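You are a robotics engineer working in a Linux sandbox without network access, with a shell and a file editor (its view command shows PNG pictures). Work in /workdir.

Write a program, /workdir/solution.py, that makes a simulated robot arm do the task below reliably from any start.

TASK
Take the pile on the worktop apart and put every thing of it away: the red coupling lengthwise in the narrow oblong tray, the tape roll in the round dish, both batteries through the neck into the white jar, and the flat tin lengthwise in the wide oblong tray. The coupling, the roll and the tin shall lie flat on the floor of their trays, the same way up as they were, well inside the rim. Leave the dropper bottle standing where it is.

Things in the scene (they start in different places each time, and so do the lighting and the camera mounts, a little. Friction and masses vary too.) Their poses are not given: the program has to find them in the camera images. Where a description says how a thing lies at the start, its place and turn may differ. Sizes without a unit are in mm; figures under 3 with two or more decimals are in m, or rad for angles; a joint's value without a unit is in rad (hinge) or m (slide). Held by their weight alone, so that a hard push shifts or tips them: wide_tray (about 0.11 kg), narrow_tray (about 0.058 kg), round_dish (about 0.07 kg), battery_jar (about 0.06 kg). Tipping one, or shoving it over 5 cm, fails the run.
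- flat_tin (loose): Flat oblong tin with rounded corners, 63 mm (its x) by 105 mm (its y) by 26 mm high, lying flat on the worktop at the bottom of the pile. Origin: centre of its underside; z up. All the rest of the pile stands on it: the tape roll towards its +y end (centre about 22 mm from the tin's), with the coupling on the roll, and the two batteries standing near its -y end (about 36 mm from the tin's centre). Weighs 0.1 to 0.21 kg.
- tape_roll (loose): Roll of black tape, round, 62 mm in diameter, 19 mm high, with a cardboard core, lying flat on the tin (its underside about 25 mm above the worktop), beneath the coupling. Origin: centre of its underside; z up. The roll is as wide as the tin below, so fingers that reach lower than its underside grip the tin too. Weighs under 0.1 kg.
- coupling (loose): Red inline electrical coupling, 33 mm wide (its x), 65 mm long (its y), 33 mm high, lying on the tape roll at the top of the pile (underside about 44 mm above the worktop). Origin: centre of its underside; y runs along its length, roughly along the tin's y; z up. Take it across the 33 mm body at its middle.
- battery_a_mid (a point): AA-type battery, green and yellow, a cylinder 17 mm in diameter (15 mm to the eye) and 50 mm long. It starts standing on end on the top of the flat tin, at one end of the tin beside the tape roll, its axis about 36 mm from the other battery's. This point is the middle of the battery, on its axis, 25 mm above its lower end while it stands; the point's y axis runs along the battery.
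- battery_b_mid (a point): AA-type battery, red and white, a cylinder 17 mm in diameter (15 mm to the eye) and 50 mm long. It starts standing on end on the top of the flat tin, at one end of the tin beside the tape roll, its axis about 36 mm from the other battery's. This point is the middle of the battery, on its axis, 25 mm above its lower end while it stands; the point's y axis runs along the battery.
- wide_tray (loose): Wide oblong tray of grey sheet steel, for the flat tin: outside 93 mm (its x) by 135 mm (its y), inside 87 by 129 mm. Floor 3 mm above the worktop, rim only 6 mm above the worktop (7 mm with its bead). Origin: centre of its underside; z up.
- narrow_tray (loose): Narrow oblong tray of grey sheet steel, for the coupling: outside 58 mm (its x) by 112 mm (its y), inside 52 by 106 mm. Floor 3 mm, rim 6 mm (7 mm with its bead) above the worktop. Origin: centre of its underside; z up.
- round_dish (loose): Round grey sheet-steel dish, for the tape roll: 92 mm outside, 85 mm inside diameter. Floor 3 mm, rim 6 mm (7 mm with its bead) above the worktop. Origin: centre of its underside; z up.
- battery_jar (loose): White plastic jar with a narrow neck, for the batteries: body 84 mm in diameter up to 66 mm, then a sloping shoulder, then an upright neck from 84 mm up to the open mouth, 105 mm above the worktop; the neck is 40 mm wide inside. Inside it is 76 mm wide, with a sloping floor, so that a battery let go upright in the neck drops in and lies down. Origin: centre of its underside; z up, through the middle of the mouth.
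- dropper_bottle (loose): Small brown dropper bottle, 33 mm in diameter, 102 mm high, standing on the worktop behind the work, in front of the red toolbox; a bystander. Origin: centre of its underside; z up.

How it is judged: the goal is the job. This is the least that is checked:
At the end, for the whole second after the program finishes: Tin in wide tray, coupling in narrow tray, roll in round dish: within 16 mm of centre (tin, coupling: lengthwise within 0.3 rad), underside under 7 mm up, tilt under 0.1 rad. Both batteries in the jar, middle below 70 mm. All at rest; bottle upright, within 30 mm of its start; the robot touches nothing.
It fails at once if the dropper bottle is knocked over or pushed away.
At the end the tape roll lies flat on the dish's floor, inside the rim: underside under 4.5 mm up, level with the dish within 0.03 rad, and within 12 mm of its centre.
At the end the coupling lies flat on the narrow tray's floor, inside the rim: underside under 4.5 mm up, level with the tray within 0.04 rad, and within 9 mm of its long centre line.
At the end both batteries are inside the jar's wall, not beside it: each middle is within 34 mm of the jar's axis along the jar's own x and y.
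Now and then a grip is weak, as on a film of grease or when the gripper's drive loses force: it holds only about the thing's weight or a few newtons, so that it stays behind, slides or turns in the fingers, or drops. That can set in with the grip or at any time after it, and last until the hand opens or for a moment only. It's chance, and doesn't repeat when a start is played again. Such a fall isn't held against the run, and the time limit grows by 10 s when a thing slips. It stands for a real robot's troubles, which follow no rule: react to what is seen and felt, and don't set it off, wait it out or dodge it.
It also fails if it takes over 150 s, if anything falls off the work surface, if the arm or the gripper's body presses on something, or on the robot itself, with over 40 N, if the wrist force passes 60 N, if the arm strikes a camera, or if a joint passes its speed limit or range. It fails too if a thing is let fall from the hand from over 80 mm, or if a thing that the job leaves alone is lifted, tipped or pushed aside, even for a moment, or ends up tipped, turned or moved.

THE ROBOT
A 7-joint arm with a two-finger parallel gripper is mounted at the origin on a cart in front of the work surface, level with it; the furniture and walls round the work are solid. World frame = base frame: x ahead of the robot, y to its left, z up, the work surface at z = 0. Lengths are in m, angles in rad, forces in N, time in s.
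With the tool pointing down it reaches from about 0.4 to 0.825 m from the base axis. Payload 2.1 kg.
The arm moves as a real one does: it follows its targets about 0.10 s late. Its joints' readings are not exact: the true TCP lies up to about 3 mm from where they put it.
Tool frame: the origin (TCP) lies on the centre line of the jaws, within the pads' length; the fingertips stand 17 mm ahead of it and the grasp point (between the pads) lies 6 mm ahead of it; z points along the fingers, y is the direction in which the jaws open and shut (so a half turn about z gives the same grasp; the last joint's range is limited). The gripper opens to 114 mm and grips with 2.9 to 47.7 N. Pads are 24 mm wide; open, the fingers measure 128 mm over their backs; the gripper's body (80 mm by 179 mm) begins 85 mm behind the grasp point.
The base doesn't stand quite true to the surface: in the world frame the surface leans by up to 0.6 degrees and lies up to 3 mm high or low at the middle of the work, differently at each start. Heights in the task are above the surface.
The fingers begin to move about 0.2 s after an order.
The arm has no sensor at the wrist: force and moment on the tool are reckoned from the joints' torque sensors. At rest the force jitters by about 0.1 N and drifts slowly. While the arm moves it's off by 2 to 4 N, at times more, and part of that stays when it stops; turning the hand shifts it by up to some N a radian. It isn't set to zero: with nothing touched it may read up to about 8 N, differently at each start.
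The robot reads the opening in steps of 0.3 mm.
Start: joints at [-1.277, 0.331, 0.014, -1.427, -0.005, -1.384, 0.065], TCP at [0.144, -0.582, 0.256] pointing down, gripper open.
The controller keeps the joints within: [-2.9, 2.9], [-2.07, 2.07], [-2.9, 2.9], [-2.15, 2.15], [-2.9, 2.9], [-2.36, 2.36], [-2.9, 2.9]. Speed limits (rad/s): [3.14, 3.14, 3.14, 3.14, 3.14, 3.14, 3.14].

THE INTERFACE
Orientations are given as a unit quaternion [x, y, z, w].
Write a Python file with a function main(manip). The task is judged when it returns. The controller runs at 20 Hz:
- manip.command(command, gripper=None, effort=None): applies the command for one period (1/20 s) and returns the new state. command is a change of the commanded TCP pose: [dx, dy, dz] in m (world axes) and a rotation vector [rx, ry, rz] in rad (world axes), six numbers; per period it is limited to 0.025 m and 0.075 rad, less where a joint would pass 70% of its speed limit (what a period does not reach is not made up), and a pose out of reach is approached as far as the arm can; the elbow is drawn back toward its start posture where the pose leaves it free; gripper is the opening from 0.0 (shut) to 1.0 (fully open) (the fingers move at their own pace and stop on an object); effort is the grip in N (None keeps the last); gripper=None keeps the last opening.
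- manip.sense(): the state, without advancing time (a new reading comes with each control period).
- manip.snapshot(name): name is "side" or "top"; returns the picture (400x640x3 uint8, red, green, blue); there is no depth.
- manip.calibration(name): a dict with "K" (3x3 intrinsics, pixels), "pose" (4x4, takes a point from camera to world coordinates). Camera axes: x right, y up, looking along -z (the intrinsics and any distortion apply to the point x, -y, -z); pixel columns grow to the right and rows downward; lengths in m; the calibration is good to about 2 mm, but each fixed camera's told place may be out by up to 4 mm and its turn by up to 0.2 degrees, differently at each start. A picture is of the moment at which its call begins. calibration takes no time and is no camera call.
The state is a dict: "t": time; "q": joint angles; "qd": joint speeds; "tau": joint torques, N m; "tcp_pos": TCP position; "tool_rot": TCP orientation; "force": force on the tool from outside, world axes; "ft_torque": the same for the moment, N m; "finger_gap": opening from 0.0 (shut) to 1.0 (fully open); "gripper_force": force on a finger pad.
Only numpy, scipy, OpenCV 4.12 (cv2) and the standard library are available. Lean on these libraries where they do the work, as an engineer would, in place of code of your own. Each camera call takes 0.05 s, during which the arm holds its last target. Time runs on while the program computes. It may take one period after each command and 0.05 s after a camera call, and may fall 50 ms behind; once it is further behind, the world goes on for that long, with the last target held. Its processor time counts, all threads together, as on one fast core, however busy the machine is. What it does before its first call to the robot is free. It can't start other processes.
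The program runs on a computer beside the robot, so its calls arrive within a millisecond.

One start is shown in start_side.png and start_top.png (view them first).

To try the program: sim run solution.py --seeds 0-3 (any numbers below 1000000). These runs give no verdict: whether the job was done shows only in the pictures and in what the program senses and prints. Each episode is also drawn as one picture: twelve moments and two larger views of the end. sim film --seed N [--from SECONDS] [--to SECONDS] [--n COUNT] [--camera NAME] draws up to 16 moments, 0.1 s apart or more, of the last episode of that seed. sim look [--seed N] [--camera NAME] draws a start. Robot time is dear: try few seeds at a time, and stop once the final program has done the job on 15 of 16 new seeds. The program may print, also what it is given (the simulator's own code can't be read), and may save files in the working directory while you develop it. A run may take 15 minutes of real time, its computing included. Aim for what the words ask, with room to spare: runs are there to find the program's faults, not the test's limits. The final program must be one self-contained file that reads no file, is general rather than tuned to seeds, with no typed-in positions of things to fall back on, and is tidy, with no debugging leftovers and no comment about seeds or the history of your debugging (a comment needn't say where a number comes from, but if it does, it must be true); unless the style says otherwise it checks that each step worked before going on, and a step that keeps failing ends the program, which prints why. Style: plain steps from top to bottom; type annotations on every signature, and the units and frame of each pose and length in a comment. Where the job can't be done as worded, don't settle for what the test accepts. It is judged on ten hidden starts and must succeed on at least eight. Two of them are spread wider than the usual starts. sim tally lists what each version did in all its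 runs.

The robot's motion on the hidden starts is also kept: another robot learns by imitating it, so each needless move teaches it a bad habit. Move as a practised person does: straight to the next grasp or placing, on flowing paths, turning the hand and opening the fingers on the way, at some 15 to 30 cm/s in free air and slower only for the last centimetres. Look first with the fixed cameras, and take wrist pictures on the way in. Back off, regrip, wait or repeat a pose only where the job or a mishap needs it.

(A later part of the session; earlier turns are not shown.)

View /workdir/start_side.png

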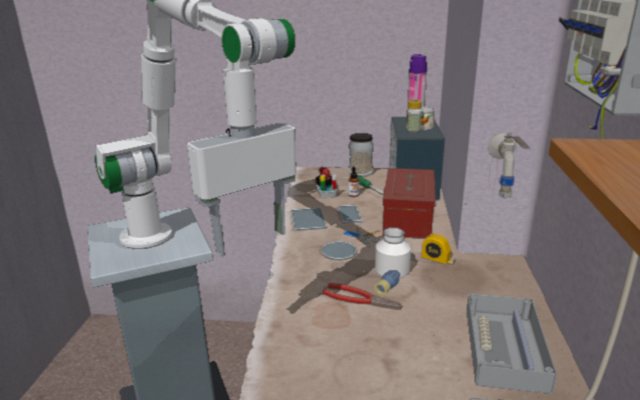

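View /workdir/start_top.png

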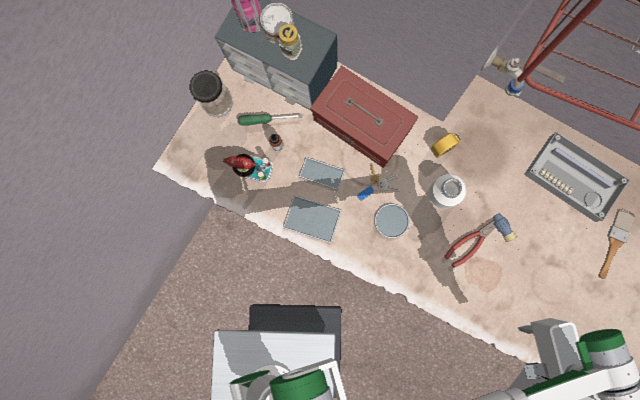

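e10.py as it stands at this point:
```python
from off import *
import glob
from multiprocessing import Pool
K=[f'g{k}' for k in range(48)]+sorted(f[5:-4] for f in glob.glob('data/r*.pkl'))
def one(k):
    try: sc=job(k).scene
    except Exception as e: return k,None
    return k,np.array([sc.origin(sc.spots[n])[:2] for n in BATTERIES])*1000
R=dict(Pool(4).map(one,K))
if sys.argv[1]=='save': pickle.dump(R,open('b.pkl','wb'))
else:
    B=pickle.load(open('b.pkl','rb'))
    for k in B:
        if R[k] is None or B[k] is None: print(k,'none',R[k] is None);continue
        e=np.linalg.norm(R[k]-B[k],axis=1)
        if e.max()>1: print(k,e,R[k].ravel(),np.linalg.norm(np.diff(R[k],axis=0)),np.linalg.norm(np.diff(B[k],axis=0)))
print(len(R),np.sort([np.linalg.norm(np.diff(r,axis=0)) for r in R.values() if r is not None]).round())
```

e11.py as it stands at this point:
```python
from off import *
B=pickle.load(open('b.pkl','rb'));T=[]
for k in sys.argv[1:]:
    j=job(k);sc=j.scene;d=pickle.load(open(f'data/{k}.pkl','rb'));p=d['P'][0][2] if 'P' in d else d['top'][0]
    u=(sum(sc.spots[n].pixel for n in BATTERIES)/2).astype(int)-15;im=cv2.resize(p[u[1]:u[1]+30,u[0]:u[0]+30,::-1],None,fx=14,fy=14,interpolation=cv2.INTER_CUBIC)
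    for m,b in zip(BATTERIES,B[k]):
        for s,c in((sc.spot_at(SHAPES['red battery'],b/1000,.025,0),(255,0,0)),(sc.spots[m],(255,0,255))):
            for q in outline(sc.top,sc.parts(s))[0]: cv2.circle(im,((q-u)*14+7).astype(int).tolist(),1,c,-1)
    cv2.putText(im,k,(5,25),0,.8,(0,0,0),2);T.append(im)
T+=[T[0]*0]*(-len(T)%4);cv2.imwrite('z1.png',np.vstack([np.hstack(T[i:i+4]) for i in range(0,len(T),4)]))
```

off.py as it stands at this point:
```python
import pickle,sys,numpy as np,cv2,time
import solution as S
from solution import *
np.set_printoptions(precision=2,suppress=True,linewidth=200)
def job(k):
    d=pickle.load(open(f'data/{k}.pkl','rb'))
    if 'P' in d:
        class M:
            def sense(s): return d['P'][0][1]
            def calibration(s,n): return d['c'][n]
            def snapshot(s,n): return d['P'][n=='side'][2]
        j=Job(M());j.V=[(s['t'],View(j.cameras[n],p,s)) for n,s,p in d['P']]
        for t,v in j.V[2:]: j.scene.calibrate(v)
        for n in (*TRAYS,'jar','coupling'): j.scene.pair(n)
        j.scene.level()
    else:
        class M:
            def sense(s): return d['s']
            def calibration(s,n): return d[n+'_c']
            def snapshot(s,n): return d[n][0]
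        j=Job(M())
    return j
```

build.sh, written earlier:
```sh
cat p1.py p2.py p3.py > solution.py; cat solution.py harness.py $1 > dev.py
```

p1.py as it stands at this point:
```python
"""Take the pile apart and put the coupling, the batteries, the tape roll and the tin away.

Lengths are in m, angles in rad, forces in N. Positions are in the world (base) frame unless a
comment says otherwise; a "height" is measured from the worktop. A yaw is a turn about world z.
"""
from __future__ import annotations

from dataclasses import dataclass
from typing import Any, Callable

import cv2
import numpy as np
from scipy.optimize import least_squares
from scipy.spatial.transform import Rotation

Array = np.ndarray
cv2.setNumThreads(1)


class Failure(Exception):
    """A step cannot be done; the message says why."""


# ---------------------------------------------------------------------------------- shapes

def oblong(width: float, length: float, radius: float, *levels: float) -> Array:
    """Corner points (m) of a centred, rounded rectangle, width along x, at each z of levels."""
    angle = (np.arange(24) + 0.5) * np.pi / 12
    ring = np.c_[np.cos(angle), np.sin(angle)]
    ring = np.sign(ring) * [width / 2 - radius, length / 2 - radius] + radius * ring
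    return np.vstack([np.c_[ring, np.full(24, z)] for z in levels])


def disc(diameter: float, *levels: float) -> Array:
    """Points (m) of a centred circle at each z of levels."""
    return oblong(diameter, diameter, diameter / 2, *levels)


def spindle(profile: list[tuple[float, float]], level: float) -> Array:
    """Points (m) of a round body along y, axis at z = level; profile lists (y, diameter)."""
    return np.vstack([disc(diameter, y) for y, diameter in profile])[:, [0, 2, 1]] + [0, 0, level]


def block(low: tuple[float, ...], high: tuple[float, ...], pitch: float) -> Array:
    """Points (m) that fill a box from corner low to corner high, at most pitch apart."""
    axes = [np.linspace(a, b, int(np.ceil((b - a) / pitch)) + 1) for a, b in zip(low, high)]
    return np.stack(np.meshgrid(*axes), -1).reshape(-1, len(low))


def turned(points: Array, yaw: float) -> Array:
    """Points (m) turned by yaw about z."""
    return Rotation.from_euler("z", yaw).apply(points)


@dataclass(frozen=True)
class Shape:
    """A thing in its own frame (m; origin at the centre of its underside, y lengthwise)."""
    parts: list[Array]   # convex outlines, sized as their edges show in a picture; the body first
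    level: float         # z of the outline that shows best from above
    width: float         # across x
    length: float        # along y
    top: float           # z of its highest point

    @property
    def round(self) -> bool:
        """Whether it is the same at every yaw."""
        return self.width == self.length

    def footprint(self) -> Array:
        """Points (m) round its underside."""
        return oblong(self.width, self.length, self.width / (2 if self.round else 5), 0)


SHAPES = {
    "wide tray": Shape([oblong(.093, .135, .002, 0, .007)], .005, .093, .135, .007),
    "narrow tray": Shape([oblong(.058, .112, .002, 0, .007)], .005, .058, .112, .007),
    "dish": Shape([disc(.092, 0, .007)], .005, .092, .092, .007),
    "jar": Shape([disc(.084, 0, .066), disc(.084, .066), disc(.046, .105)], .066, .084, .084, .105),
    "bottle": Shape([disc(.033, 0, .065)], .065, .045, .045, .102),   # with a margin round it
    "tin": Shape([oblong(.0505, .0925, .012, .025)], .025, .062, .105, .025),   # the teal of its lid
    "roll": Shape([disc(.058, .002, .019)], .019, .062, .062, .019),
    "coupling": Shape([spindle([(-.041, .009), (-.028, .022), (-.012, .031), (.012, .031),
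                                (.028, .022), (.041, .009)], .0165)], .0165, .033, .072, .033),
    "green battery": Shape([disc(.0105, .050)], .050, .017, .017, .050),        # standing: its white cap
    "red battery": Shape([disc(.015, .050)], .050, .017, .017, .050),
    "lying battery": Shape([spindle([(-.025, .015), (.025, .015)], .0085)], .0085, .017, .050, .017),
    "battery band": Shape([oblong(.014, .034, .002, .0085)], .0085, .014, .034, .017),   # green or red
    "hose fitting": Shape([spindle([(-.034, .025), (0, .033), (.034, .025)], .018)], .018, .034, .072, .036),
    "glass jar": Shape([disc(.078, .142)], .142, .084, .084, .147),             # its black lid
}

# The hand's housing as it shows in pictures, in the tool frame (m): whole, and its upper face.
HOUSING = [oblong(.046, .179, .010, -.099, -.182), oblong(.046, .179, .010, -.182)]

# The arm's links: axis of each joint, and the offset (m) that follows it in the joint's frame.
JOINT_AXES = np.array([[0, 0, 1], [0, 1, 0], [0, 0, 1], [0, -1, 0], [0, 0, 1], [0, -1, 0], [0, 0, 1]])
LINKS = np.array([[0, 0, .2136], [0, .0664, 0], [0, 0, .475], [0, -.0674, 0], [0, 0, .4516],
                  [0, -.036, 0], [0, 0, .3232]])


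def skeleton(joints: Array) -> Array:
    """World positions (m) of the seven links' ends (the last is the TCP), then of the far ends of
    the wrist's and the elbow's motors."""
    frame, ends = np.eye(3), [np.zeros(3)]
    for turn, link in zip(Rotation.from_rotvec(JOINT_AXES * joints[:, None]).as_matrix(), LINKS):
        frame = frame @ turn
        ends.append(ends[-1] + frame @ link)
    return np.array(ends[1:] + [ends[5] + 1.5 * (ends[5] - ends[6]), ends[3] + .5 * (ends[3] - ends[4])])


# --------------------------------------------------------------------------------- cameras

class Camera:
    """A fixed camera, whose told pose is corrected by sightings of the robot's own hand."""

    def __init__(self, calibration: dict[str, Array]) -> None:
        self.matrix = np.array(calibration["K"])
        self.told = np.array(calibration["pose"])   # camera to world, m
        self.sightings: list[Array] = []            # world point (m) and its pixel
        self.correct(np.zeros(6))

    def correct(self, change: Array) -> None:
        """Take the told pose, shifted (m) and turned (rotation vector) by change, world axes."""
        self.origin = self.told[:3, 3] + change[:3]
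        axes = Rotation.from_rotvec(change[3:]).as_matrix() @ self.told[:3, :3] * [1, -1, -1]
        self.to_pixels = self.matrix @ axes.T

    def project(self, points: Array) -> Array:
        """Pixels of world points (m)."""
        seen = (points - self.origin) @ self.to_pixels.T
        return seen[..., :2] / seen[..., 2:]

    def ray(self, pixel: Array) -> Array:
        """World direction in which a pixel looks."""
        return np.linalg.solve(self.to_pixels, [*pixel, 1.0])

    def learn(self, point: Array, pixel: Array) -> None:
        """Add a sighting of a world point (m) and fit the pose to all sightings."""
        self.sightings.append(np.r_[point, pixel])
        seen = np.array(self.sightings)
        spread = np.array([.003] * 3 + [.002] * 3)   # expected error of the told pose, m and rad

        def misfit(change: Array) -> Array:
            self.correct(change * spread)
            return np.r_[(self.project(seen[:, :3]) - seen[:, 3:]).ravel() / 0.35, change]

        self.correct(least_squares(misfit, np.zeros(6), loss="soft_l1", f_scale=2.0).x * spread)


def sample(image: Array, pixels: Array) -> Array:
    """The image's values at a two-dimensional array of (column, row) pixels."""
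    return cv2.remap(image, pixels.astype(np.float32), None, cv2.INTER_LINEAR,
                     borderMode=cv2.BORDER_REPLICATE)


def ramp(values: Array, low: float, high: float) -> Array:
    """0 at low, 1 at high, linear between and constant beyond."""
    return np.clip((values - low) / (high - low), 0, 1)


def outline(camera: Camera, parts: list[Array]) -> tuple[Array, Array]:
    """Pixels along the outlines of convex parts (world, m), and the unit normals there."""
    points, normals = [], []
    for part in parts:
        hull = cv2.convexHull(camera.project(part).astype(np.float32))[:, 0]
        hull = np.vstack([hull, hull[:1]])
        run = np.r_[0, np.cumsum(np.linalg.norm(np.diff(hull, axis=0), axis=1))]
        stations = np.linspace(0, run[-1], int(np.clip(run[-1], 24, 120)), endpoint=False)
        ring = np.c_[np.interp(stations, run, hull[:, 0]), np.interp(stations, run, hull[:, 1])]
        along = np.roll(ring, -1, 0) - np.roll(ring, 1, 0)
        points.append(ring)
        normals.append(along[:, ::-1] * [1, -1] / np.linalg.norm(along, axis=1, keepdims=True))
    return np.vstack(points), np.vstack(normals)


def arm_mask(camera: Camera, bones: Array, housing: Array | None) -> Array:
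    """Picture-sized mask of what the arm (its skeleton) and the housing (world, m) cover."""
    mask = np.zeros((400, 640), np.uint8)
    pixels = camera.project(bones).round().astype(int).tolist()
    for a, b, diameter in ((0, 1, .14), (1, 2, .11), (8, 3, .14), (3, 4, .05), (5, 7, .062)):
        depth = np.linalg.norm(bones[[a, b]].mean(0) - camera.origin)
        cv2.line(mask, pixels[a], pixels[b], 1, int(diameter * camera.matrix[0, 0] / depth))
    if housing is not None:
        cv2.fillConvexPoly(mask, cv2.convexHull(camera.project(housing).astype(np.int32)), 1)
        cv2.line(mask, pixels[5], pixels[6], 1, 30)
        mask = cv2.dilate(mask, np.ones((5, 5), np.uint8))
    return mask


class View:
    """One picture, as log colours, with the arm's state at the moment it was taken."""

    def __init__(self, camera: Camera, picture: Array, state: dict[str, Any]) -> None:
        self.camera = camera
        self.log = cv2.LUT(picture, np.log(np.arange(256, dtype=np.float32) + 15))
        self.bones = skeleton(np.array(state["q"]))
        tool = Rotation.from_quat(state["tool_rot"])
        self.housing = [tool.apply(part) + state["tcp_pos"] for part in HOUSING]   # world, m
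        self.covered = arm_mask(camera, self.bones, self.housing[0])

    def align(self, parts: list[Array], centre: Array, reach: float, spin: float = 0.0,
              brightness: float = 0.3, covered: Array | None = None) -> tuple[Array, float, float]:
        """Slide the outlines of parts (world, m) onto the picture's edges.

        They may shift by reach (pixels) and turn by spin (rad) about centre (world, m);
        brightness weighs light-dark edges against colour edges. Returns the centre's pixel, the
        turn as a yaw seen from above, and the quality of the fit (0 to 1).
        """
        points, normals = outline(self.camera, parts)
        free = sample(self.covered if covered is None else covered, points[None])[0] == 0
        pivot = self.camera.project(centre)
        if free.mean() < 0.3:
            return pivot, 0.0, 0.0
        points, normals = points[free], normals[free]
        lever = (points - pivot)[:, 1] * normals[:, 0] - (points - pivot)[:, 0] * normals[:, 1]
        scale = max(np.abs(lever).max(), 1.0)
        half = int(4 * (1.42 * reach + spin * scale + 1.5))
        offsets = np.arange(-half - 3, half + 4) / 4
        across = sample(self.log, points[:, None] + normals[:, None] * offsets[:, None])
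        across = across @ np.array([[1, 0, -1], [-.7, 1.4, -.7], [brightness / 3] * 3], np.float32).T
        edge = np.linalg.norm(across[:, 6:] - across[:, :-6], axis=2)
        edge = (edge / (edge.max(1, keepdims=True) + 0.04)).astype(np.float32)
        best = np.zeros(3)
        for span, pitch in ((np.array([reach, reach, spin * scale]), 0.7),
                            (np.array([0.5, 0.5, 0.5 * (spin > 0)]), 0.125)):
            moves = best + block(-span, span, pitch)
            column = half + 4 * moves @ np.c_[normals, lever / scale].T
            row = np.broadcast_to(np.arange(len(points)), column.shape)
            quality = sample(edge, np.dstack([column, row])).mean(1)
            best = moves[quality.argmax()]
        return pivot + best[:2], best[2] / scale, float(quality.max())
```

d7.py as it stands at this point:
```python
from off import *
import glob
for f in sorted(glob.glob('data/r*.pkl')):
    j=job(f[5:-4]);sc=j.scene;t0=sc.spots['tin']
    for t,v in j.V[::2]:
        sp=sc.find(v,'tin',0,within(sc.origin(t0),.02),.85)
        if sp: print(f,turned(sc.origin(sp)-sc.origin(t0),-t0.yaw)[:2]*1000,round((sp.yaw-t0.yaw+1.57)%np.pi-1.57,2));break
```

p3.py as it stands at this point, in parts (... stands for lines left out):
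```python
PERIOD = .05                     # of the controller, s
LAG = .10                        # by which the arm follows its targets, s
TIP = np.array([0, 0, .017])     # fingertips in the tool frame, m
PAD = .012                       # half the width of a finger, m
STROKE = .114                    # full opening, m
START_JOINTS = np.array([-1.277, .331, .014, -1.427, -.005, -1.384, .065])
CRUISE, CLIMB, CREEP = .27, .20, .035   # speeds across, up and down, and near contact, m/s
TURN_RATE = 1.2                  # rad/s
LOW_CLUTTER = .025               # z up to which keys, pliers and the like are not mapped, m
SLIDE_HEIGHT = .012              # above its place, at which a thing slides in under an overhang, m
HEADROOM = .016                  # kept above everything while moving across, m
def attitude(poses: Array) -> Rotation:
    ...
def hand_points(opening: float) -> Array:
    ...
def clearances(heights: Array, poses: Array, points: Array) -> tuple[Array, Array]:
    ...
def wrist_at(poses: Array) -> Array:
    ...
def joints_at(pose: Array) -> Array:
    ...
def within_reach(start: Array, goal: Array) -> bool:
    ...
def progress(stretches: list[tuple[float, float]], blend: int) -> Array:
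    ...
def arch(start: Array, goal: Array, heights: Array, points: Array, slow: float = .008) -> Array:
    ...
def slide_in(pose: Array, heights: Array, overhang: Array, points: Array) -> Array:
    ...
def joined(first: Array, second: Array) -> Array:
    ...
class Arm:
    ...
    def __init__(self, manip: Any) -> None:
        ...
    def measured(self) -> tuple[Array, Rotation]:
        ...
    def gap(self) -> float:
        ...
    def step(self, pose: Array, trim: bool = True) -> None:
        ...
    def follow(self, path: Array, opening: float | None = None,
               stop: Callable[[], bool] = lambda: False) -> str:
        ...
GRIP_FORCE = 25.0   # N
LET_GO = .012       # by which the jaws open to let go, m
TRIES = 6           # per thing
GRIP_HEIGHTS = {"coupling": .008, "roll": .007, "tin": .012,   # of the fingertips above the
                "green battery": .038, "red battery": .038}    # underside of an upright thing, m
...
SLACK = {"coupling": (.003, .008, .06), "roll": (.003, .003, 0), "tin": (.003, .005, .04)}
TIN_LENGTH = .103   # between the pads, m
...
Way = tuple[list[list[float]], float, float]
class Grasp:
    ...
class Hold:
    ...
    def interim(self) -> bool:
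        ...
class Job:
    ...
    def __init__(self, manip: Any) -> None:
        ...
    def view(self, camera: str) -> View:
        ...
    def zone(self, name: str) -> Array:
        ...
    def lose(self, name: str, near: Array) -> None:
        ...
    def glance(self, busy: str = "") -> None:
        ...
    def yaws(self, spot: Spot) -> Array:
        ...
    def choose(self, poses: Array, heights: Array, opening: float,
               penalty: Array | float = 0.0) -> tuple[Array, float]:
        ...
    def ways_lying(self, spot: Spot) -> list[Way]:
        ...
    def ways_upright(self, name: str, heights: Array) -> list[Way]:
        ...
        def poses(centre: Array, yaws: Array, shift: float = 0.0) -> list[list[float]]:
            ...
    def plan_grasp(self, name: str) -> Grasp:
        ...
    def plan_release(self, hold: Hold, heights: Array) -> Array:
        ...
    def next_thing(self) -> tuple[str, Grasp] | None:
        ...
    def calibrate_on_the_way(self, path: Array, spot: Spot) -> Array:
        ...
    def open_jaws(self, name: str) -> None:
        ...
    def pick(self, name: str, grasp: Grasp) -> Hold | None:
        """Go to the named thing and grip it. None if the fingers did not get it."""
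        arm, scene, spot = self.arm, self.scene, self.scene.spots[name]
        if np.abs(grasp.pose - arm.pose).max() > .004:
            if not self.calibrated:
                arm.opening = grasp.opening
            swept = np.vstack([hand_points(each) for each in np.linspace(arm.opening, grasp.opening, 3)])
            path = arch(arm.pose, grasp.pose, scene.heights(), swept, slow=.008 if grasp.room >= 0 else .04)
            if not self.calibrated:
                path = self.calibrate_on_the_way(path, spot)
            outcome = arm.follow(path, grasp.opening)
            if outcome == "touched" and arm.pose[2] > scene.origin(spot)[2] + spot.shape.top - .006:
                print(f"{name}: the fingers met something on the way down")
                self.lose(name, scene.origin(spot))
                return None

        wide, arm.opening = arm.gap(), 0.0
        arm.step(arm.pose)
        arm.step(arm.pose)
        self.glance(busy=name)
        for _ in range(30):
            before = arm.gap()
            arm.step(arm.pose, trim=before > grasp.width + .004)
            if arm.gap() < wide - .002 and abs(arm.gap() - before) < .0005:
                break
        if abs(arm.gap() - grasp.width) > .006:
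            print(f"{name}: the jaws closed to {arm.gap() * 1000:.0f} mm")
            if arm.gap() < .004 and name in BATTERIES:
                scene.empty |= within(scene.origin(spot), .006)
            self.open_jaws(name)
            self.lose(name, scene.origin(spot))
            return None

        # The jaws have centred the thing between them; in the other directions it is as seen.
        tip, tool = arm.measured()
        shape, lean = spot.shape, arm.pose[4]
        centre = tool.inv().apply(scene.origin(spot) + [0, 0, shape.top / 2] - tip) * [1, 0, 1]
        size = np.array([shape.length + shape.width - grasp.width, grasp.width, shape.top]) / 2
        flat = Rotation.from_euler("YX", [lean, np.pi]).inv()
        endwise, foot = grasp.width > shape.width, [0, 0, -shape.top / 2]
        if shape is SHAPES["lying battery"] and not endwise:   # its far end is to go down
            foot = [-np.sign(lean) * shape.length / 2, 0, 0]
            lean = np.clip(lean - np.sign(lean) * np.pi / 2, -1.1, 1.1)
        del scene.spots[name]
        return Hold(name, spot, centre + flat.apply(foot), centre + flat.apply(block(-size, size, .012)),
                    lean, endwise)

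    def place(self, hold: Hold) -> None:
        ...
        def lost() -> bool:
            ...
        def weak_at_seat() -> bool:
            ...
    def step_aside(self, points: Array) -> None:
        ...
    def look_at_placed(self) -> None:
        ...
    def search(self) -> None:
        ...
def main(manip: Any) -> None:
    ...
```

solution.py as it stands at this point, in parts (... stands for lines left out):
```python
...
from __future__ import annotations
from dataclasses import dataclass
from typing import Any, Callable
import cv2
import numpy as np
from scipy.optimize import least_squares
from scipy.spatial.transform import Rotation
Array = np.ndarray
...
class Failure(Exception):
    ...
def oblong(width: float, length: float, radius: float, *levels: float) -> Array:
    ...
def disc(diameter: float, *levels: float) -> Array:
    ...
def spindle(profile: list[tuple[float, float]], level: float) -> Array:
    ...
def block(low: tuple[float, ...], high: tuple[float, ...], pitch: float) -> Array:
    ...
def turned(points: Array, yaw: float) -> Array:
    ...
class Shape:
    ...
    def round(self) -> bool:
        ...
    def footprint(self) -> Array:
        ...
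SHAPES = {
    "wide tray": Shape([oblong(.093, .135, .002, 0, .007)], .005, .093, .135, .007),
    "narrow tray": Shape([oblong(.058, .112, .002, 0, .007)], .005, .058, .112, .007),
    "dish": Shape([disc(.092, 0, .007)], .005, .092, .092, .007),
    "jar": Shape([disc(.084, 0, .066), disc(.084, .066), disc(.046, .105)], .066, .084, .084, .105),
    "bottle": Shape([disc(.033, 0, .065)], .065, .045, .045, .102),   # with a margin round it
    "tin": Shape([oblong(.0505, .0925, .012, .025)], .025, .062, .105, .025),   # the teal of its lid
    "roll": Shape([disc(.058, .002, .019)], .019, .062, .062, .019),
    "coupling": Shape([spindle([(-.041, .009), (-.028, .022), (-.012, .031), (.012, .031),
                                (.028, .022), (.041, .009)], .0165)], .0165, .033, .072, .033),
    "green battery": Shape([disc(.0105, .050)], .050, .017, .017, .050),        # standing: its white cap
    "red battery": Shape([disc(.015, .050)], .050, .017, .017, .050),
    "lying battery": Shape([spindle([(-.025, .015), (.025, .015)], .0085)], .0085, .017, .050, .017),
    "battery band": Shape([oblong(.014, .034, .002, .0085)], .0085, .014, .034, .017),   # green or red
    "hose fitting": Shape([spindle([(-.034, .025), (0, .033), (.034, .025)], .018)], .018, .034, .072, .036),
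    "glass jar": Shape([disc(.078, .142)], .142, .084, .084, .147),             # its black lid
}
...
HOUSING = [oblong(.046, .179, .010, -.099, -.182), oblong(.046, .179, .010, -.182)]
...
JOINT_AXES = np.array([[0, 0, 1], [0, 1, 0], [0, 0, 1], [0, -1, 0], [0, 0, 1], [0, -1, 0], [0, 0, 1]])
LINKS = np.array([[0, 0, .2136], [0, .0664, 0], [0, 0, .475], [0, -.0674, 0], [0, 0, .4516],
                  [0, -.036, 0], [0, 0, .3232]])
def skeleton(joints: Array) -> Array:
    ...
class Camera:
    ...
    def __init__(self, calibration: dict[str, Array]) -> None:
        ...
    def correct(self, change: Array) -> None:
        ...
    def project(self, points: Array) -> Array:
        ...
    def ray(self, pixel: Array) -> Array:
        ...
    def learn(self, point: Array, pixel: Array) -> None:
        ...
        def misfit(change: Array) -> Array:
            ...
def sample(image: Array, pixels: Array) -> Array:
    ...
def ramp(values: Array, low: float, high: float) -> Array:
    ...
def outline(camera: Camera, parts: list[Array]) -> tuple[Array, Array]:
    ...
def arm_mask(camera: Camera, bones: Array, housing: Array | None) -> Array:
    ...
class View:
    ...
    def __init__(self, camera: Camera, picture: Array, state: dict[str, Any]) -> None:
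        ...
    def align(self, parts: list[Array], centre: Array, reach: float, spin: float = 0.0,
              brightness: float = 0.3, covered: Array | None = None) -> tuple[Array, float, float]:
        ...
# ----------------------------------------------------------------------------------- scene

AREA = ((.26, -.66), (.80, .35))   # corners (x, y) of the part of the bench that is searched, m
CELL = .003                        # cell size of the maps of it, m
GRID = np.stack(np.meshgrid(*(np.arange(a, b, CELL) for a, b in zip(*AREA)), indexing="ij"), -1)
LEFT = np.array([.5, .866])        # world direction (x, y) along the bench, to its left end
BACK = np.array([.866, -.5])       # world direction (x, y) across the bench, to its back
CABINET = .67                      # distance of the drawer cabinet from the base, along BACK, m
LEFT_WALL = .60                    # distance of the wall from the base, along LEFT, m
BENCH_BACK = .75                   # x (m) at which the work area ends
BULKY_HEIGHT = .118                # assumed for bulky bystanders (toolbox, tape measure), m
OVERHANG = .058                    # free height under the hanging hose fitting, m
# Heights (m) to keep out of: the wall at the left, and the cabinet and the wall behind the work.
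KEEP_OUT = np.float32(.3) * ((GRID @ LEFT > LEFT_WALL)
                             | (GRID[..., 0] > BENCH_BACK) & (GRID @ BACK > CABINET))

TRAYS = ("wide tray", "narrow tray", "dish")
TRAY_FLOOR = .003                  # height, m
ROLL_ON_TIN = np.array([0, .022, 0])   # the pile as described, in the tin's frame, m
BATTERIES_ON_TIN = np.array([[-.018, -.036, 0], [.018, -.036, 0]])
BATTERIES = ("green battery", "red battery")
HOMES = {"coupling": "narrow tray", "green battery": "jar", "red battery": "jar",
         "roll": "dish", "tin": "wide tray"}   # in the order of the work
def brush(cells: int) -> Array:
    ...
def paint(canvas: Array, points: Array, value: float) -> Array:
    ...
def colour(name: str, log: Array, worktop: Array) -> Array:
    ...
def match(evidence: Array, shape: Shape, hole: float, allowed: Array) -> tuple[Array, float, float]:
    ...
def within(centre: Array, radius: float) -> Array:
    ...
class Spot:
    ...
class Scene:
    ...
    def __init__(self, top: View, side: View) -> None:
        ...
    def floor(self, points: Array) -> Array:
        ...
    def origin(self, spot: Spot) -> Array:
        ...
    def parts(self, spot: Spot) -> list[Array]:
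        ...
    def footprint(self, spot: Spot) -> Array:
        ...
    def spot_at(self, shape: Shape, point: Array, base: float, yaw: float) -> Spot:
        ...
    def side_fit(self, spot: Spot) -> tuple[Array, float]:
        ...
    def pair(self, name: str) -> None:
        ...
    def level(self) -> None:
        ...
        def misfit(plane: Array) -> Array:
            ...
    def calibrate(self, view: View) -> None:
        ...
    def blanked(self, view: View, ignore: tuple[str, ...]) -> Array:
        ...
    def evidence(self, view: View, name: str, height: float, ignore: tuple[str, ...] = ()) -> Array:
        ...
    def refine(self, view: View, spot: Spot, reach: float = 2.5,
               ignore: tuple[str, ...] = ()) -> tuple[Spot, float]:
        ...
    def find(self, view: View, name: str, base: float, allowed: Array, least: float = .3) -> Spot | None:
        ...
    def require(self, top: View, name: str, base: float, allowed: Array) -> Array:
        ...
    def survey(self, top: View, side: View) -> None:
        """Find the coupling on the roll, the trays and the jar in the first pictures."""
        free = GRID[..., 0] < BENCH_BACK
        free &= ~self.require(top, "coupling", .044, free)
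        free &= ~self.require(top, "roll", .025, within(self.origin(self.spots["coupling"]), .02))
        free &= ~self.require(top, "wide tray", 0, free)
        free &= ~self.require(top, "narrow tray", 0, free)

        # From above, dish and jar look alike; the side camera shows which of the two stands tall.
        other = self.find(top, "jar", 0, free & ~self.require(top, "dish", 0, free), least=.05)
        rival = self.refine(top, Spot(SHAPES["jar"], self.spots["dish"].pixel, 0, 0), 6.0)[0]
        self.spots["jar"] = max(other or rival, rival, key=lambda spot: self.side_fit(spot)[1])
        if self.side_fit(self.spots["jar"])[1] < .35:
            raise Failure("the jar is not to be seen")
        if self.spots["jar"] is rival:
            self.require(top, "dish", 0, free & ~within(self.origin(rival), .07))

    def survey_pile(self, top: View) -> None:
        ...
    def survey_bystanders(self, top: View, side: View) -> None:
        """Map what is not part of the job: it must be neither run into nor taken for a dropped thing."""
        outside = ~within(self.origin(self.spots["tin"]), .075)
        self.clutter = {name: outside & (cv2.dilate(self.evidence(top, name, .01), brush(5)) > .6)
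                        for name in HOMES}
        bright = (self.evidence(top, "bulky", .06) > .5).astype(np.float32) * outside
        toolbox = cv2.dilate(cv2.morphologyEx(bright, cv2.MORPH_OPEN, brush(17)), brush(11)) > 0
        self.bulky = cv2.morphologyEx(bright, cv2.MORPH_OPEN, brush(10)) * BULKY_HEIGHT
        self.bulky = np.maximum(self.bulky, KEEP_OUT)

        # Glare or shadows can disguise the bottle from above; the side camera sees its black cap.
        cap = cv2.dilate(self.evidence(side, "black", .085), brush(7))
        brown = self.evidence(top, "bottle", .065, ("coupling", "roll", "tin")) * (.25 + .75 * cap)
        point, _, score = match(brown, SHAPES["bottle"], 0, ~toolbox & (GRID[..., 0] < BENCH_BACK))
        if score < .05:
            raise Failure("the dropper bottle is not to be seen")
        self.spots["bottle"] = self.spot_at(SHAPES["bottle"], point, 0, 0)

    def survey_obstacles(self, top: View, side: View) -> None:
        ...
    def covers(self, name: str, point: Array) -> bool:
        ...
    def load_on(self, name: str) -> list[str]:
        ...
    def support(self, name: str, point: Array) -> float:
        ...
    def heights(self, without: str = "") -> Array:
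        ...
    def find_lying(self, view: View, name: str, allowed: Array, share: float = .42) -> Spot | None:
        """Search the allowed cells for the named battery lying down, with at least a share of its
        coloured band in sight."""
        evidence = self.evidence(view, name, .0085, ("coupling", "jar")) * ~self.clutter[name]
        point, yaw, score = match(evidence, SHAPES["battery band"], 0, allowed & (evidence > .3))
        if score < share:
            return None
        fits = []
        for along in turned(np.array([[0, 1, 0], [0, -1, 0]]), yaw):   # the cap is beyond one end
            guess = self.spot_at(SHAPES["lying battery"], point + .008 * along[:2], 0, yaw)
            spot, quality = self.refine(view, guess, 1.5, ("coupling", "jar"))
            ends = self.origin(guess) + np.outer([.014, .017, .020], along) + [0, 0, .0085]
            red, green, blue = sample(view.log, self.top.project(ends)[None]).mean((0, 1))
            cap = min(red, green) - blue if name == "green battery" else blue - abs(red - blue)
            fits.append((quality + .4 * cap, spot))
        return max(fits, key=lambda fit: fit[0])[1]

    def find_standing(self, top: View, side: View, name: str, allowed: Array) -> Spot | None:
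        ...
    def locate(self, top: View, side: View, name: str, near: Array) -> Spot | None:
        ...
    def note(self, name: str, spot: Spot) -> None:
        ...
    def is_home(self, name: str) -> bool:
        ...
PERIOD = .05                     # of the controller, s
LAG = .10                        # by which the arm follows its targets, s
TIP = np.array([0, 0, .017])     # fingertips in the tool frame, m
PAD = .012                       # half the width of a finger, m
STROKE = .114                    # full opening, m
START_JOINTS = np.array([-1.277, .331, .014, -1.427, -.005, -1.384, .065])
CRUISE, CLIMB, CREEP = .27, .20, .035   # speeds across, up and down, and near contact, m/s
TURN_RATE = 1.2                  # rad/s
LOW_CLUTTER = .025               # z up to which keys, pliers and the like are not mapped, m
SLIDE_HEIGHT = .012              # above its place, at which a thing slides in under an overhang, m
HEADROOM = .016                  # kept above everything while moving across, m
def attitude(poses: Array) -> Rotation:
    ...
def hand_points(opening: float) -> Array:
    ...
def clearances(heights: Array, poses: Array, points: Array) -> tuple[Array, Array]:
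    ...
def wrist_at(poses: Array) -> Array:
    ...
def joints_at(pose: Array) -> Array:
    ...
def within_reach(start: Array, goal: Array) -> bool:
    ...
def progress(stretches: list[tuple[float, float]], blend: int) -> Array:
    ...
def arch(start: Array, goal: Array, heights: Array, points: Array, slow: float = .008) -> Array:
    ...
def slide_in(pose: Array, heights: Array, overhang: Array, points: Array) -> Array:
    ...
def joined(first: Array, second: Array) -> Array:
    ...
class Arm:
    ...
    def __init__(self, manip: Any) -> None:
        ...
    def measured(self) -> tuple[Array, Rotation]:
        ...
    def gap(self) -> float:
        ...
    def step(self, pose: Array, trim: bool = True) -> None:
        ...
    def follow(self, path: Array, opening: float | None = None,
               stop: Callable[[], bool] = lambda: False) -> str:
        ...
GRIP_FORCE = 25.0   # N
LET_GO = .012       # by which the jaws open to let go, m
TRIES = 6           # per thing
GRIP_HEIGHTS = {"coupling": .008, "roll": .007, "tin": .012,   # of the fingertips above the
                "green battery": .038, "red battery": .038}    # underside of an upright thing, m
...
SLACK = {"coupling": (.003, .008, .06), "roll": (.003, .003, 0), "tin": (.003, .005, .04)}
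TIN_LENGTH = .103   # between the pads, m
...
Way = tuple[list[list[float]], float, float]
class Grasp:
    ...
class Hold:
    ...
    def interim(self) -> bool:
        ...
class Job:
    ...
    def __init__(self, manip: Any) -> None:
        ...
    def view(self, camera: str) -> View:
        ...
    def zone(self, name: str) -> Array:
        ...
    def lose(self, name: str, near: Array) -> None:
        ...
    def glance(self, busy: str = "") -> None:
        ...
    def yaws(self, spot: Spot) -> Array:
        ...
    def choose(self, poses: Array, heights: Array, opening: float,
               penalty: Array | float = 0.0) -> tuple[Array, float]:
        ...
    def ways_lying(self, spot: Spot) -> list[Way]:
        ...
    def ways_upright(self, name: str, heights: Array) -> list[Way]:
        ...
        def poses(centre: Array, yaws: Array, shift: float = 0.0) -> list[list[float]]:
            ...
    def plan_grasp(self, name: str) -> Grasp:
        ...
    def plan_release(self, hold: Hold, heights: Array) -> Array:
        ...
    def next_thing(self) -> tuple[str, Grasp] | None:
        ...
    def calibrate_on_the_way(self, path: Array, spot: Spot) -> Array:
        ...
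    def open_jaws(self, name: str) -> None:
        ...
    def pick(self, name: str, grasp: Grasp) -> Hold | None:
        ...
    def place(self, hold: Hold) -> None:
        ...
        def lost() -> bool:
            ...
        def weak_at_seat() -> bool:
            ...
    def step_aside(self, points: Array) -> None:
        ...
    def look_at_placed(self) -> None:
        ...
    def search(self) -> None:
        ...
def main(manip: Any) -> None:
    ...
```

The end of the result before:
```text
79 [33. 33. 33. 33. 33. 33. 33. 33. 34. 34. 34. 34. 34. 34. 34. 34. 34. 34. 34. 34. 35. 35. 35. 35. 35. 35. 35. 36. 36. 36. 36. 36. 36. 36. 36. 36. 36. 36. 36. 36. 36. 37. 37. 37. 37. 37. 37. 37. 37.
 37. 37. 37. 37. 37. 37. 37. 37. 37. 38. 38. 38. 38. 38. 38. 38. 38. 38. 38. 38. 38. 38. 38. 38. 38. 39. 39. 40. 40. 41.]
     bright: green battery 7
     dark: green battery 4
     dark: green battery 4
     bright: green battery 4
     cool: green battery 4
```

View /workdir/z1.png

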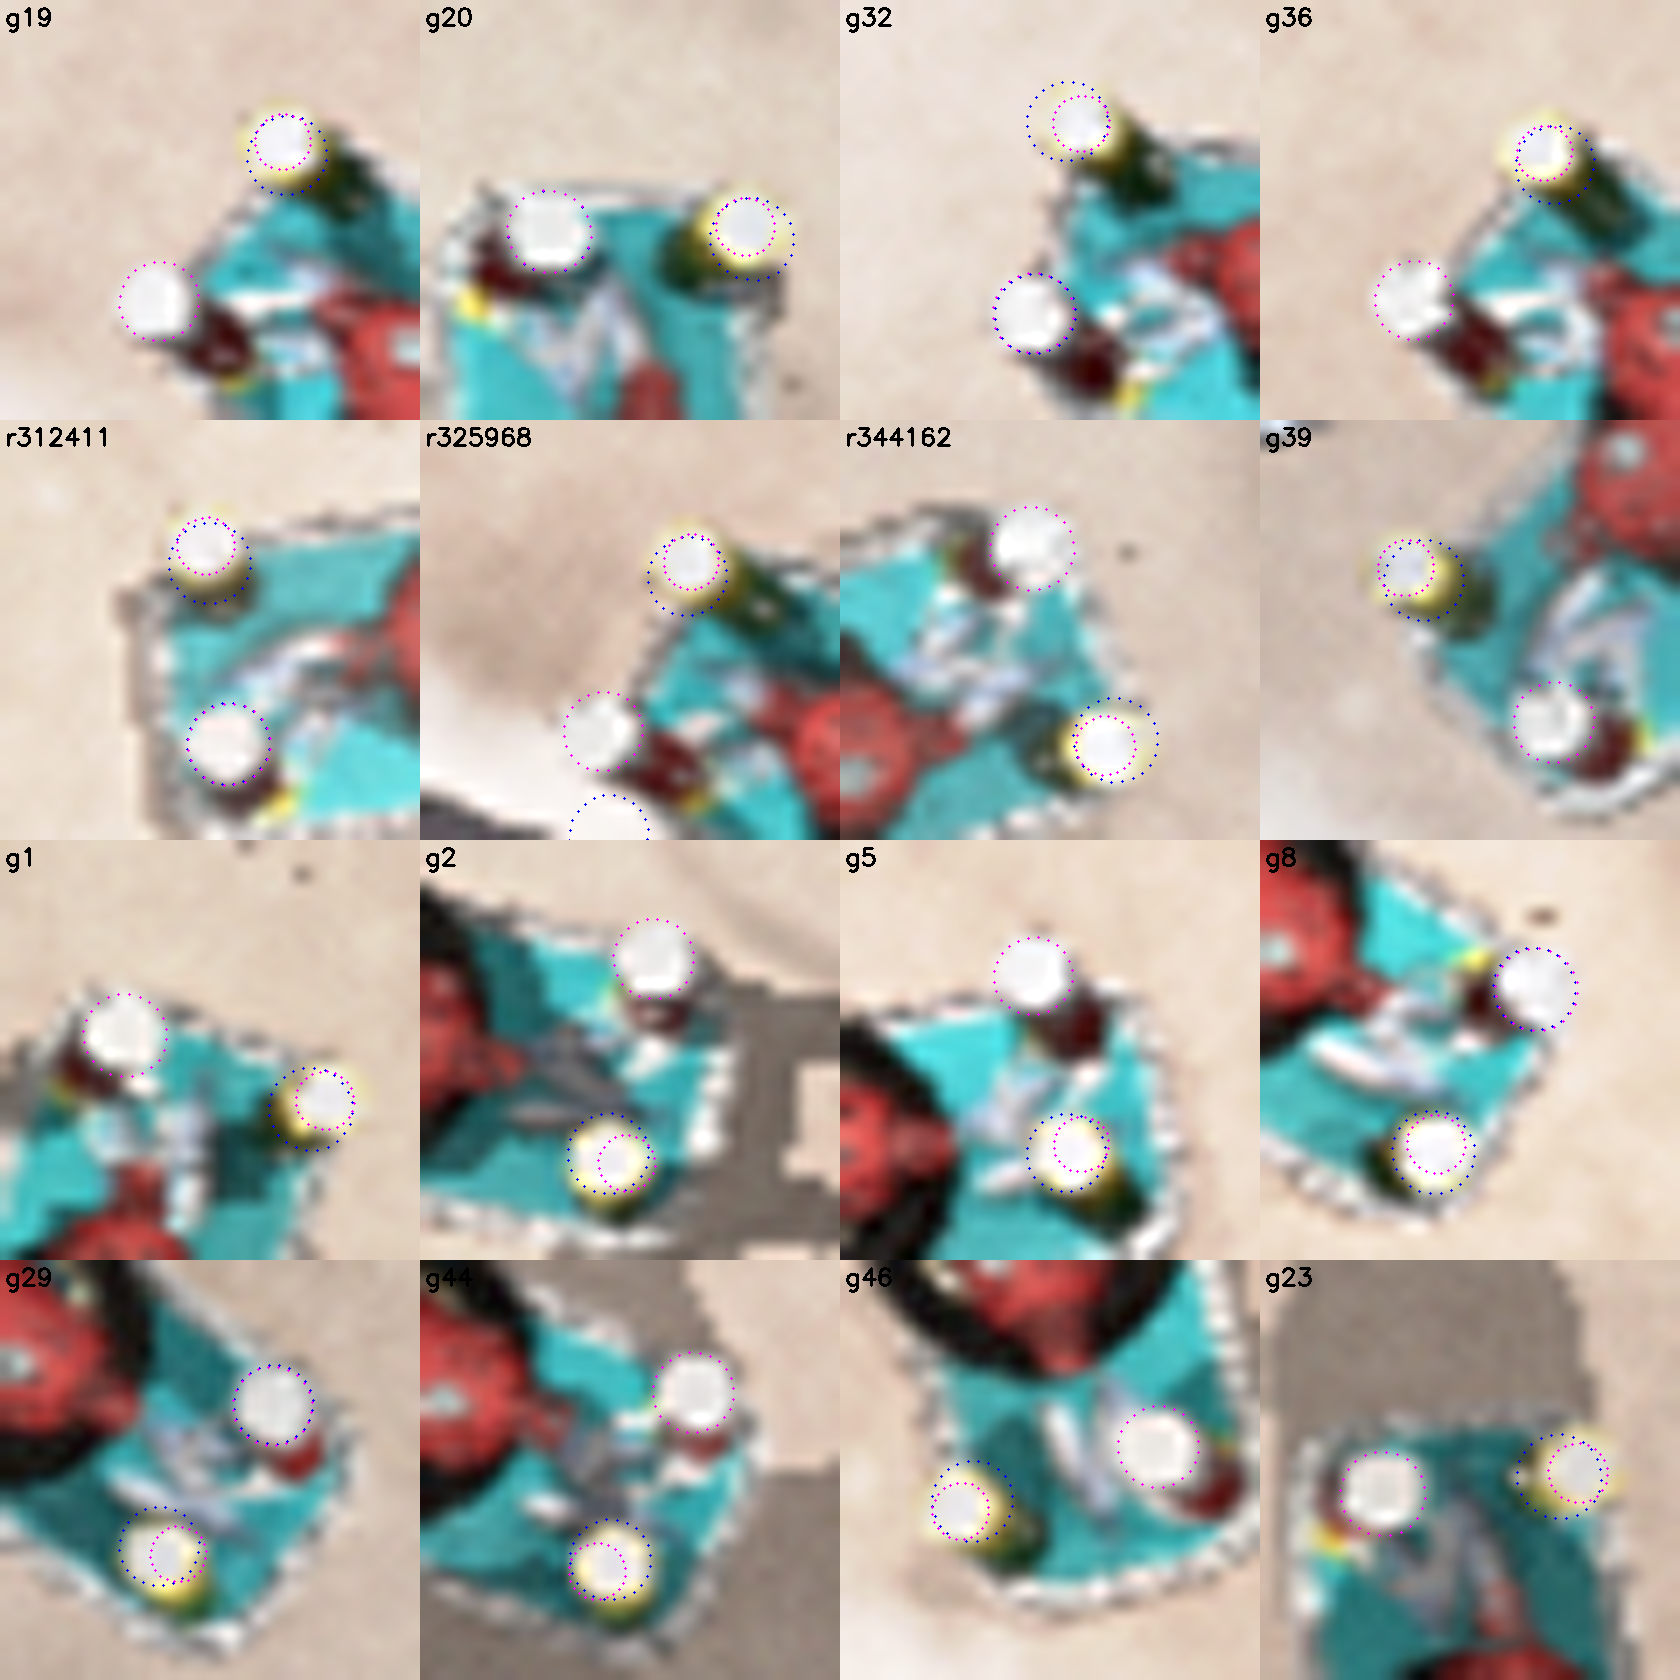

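```bash
cd /workdir && python - <<'E'
s=open('p1.py').read()
s=s.replace('''    "green battery": Shape([disc(.0105, .050)], .050, .017, .017, .050),        # standing: its white cap
    "red battery": Shape([disc(.015, .050)], .050, .017, .017, .050),
''','''    "green battery": Shape([disc(.0095, .050), disc(.016, .050)], .050, .017, .017, .050),   # cap, rim
    "red battery": Shape([disc(.015, .050)], .050, .017, .017, .050),           # standing: its white cap
''')
open('p1.py','w').write(s)
E
sh build.sh; python e10.py cmp | tail -2;  python d3.py | grep -E 'FAIL|battery [0-9]'; python e11.py g19 g20 g32 g36 r312411 r325968 r344162 g39 g1 g2 g5 g8 g29 g44 g46 g23
```

View /workdir/z1.png

```text
79 [32. 33. 34. 34. 34. 34. 34. 34. 34. 34. 34. 35. 35. 35. 35. 35. 35. 35. 35. 35. 35. 35. 35. 35. 35. 35. 35. 35. 35. 36. 36. 36. 36. 36. 36. 36. 36. 36. 36. 36. 36. 36. 36. 36. 37. 37. 37. 37. 37.
 37. 37. 37. 37. 37. 37. 37. 37. 37. 37. 37. 37. 37. 37. 37. 37. 37. 38. 38. 38. 38. 38. 38. 38. 38. 38. 38. 39. 39. 39.]
     cool: green battery 4
     haze: green battery 3
     cool: green battery 3
```

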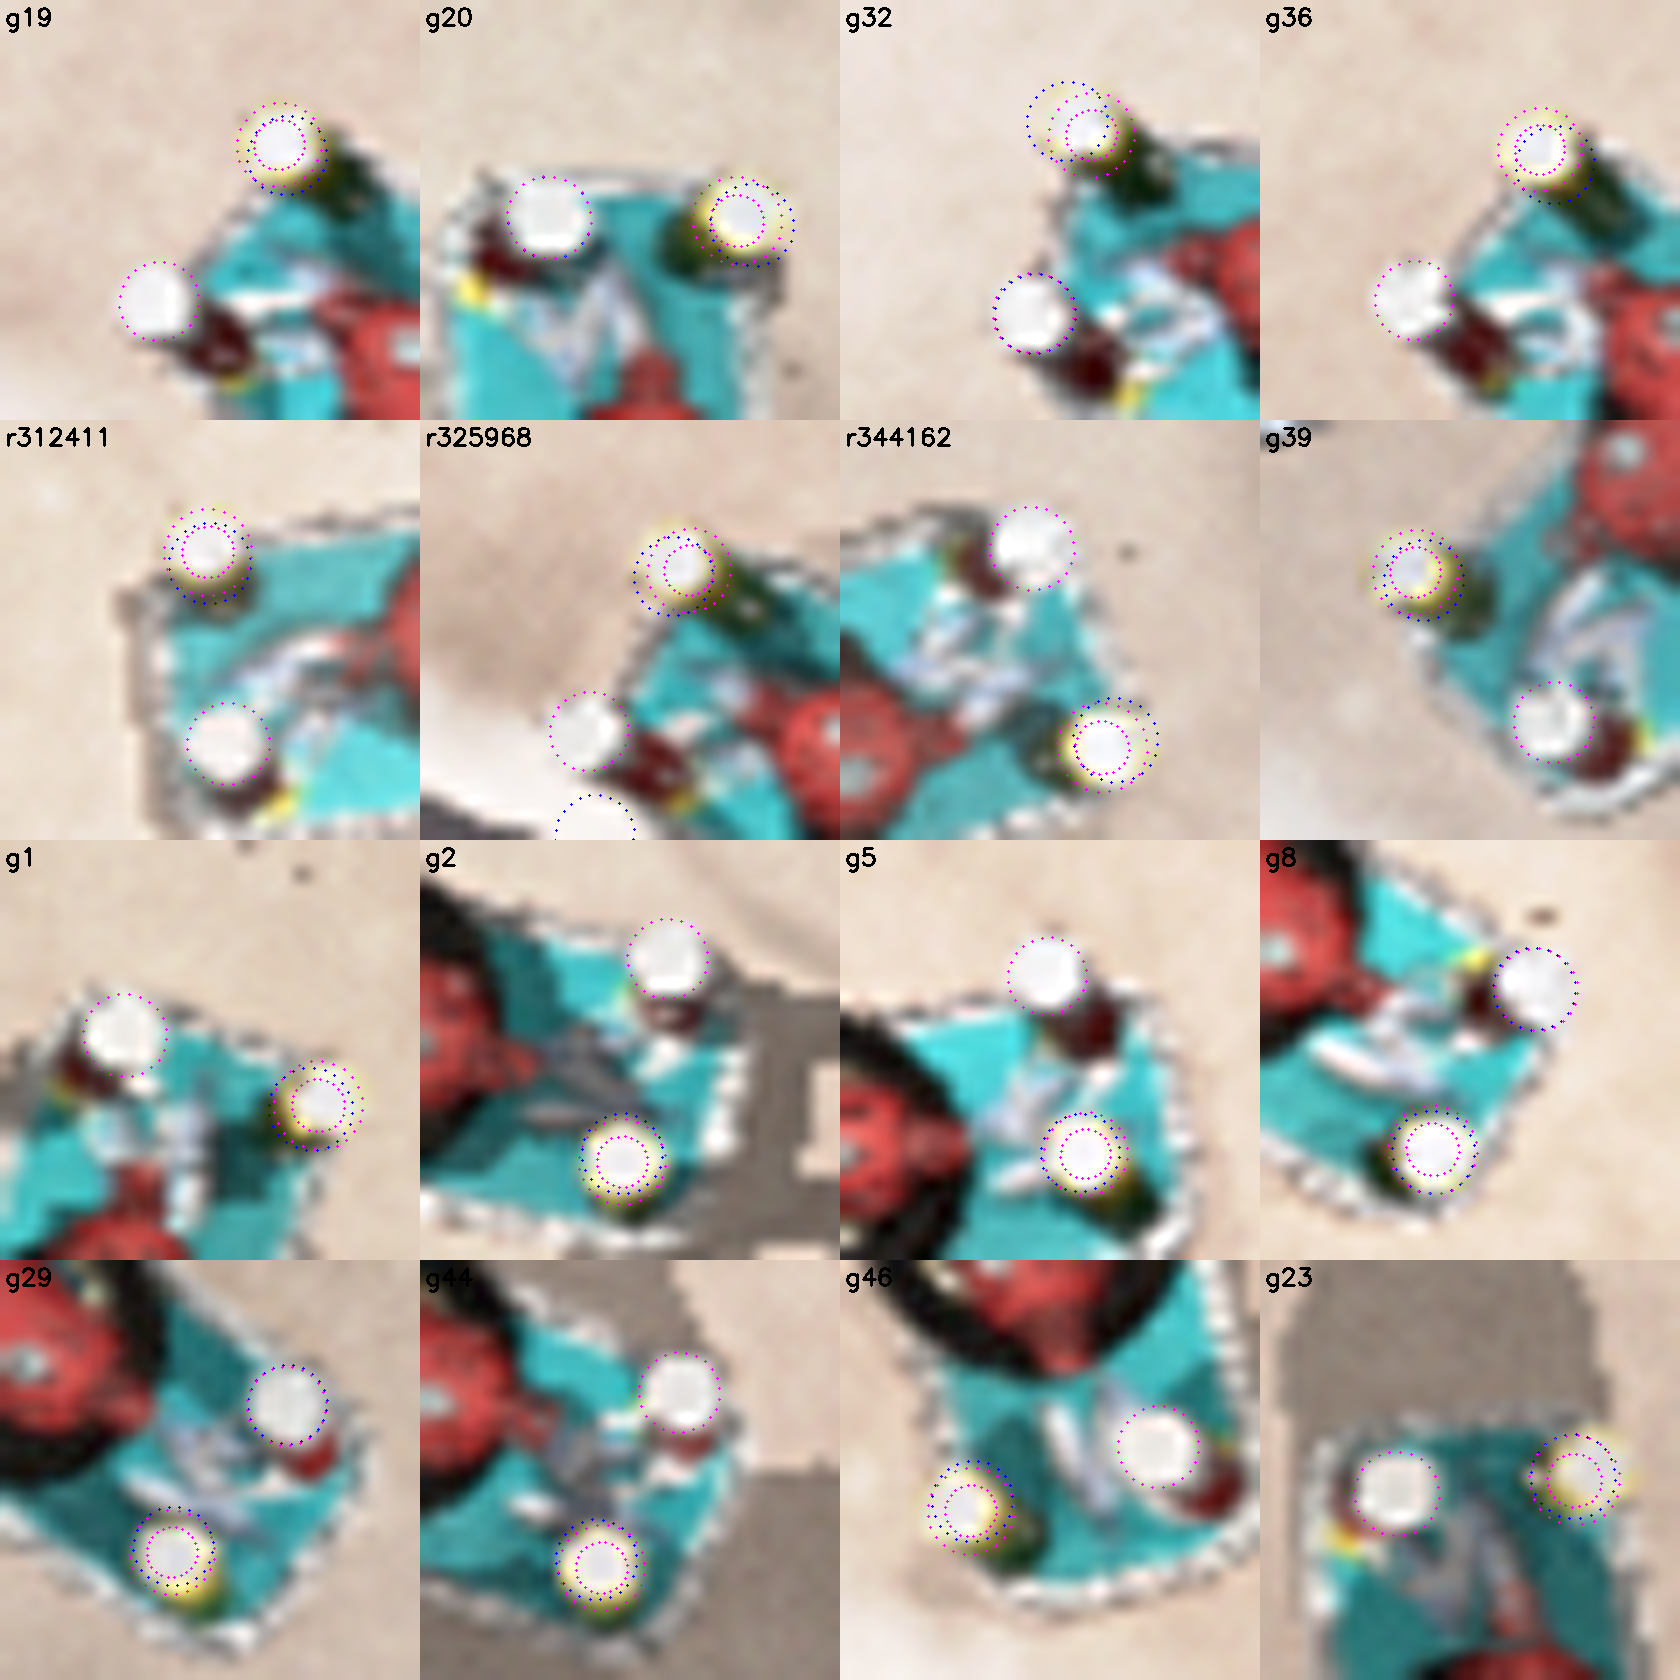

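```bash
cd /workdir && sed -i 's/slow=.008 if grasp.room >= 0 else .04/slow=.015 if grasp.room >= 0 else .04/' p3.py && sh build.sh && cat > e12.py <<'E'
from off import *
import glob,os
from multiprocessing import Pool
K=[f[5:-4] for f in sorted(glob.glob('data/r*.pkl'),key=os.path.getmtime)][-20:]
def one(k):
    j=job(k);sc=j.scene;o=[];n=0
    for t,v in j.V:
        if v.camera is not sc.top: continue
        if t>9:
            h=sc.spots['narrow tray'];sc.spots['coupling']=sc.spot_at(SHAPES['coupling'],sc.origin(h),.003,h.yaw)
        elif t>1: continue
        n+=1
        for b in BATTERIES:
            s=sc.find_lying(v,b,within(sc.origin(sc.spots['jar']),1))
            if s is not None: o.append((round(t,1),b,(sc.origin(s)[:2]*1000).round().tolist()))
    return k,n,o
for r in Pool(4).map(one,K): print(r)
E
python e12.py
```

```text
('r308937', 12, [])
('r344162', 10, [])
('r309160', 11, [(31.3, 'green battery', [471.0, 272.0])])
('r306198', 12, [])
('r313483', 9, [])
('r331242', 12, [])
('r312411', 12, [])
('r328819', 9, [])
('r318310', 12, [])
('r328393', 12, [])
('r327996', 11, [])
('r310370', 10, [])
('r349513', 10, [(15.8, 'green battery', [281.0, 347.0])])
('r341079', 9, [])
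('r298110', 10, [])
('r320195', 9, [])
('r303151', 11, [(22.9, 'red battery', [769.0, -148.0]), (28.0, 'red battery', [775.0, -155.0])])
('r319841', 10, [])
('r325968', 12, [])
('r311440', 11, [])
```

```bash
cd /workdir && python - <<'E'
def rep(s,a,b):
    assert s.count(a)==1,(a,s.count(a));return s.replace(a,b)
s=open('p2.py').read()
s=rep(s,'''CABINET = .67 ''','''BENCH_FRONT = .32                  # distance of the bench's edge from the base, along BACK, m
CABINET = .67 ''')
s=rep(s,'''# Heights (m) to keep out of''','''ON_BENCH = (GRID @ BACK > BENCH_FRONT) & (GRID[..., 0] < BENCH_BACK)
# Heights (m) to keep out of''')
s=rep(s,'allowed & (evidence > .3))','allowed & ON_BENCH & (evidence > .3))')
s=rep(s,'free = GRID[..., 0] < BENCH_BACK\n','free = ON_BENCH.copy()\n')
s=rep(s,'~toolbox & (GRID[..., 0] < BENCH_BACK))','~toolbox & ON_BENCH)')
open('p2.py','w').write(s)
E
sh build.sh; awk 'length>110' solution.py; python e12.py | grep -v '\[\])'; python d3.py | grep -E 'FAIL|INCOMP|(tray|dish|jar|bottle) [0-9]'; md5sum solution.py; sim run solution.py --seeds 301,304 | cut -c1-200 | grep -v -E 'drawn|printed:'
```

```text
     glare: glass jar 99
     glare: glass jar 99
     glare: glass jar 99
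     glare: glass jar 99
     glare: glass jar 99
     bright: wide tray 3
     glare: glass jar 99
     warm: glass jar 27
     haze: glass jar 27
     glare: glass jar 99
     glare: glass jar 99
     glare: glass jar 99
     glare: glass jar 99
     glare: glass jar 99
     glare: glass jar 99
     glare: glass jar 99
     haze: glass jar 3
     glare: glass jar 99
     glare: glass jar 99
     glare: glass jar 99
     glare: glass jar 99
     glare: glass jar 99
     glare: glass jar 3
     glare: glass jar 99
     glare: glass jar 99
     haze: glass jar 3
     glare: glass jar 99
     glare: glass jar 99
     haze: glass jar 3
     glare: glass jar 99
     haze: glass jar 3
     glare: glass jar 99
     glare: glass jar 99
     haze: glass jar 3
     glare: glass jar 3
     cool: glass jar 3
     glare: glass jar 99
     glare: glass jar 99
     glare: glass jar 99
     glare: glass jar 99
     glare: glass jar 99
     haze: glass jar 4
     glare: glass jar 99
     glare: glass jar 99
     glare: glass jar 99
     glare: glass jar 99
     haze: glass jar 3
     glare: glass jar 99
     dark: glass jar 4
     warm: glass jar 3
     cool: glass jar 4
     haze: glass jar 3
     glare: glass jar 99
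     glare: glass jar 99
     haze: glass jar 3
     glare: glass jar 99
     glare: glass jar 99
     glare: glass jar 99
     glare: glass jar 99
     haze: glass jar 99
     glare: glass jar 99
     haze: bottle 263
     glare: bottle 263
     dark: glass jar 3
     haze: glass jar 3
     glare: glass jar 99
3980003513b8a5177d0f03adb5dad179  solution.py
seed 301: ran (37.95 s, 0.3 s of it while the program computed)
  peaks (forces smoothed over 0.04 s; joint_speed as a share of its limit): {'wrist_N': 3.01, 'joint_speed': 0.47}
    Everything is put away.
seed 304: ran (35.36 s, 0.31 s of it while the program computed)
  peaks (forces smoothed over 0.04 s; joint_speed as a share of its limit): {'wrist_N': 11.29, 'joint_speed': 0.37}
    Everything is put away.
2 run
```

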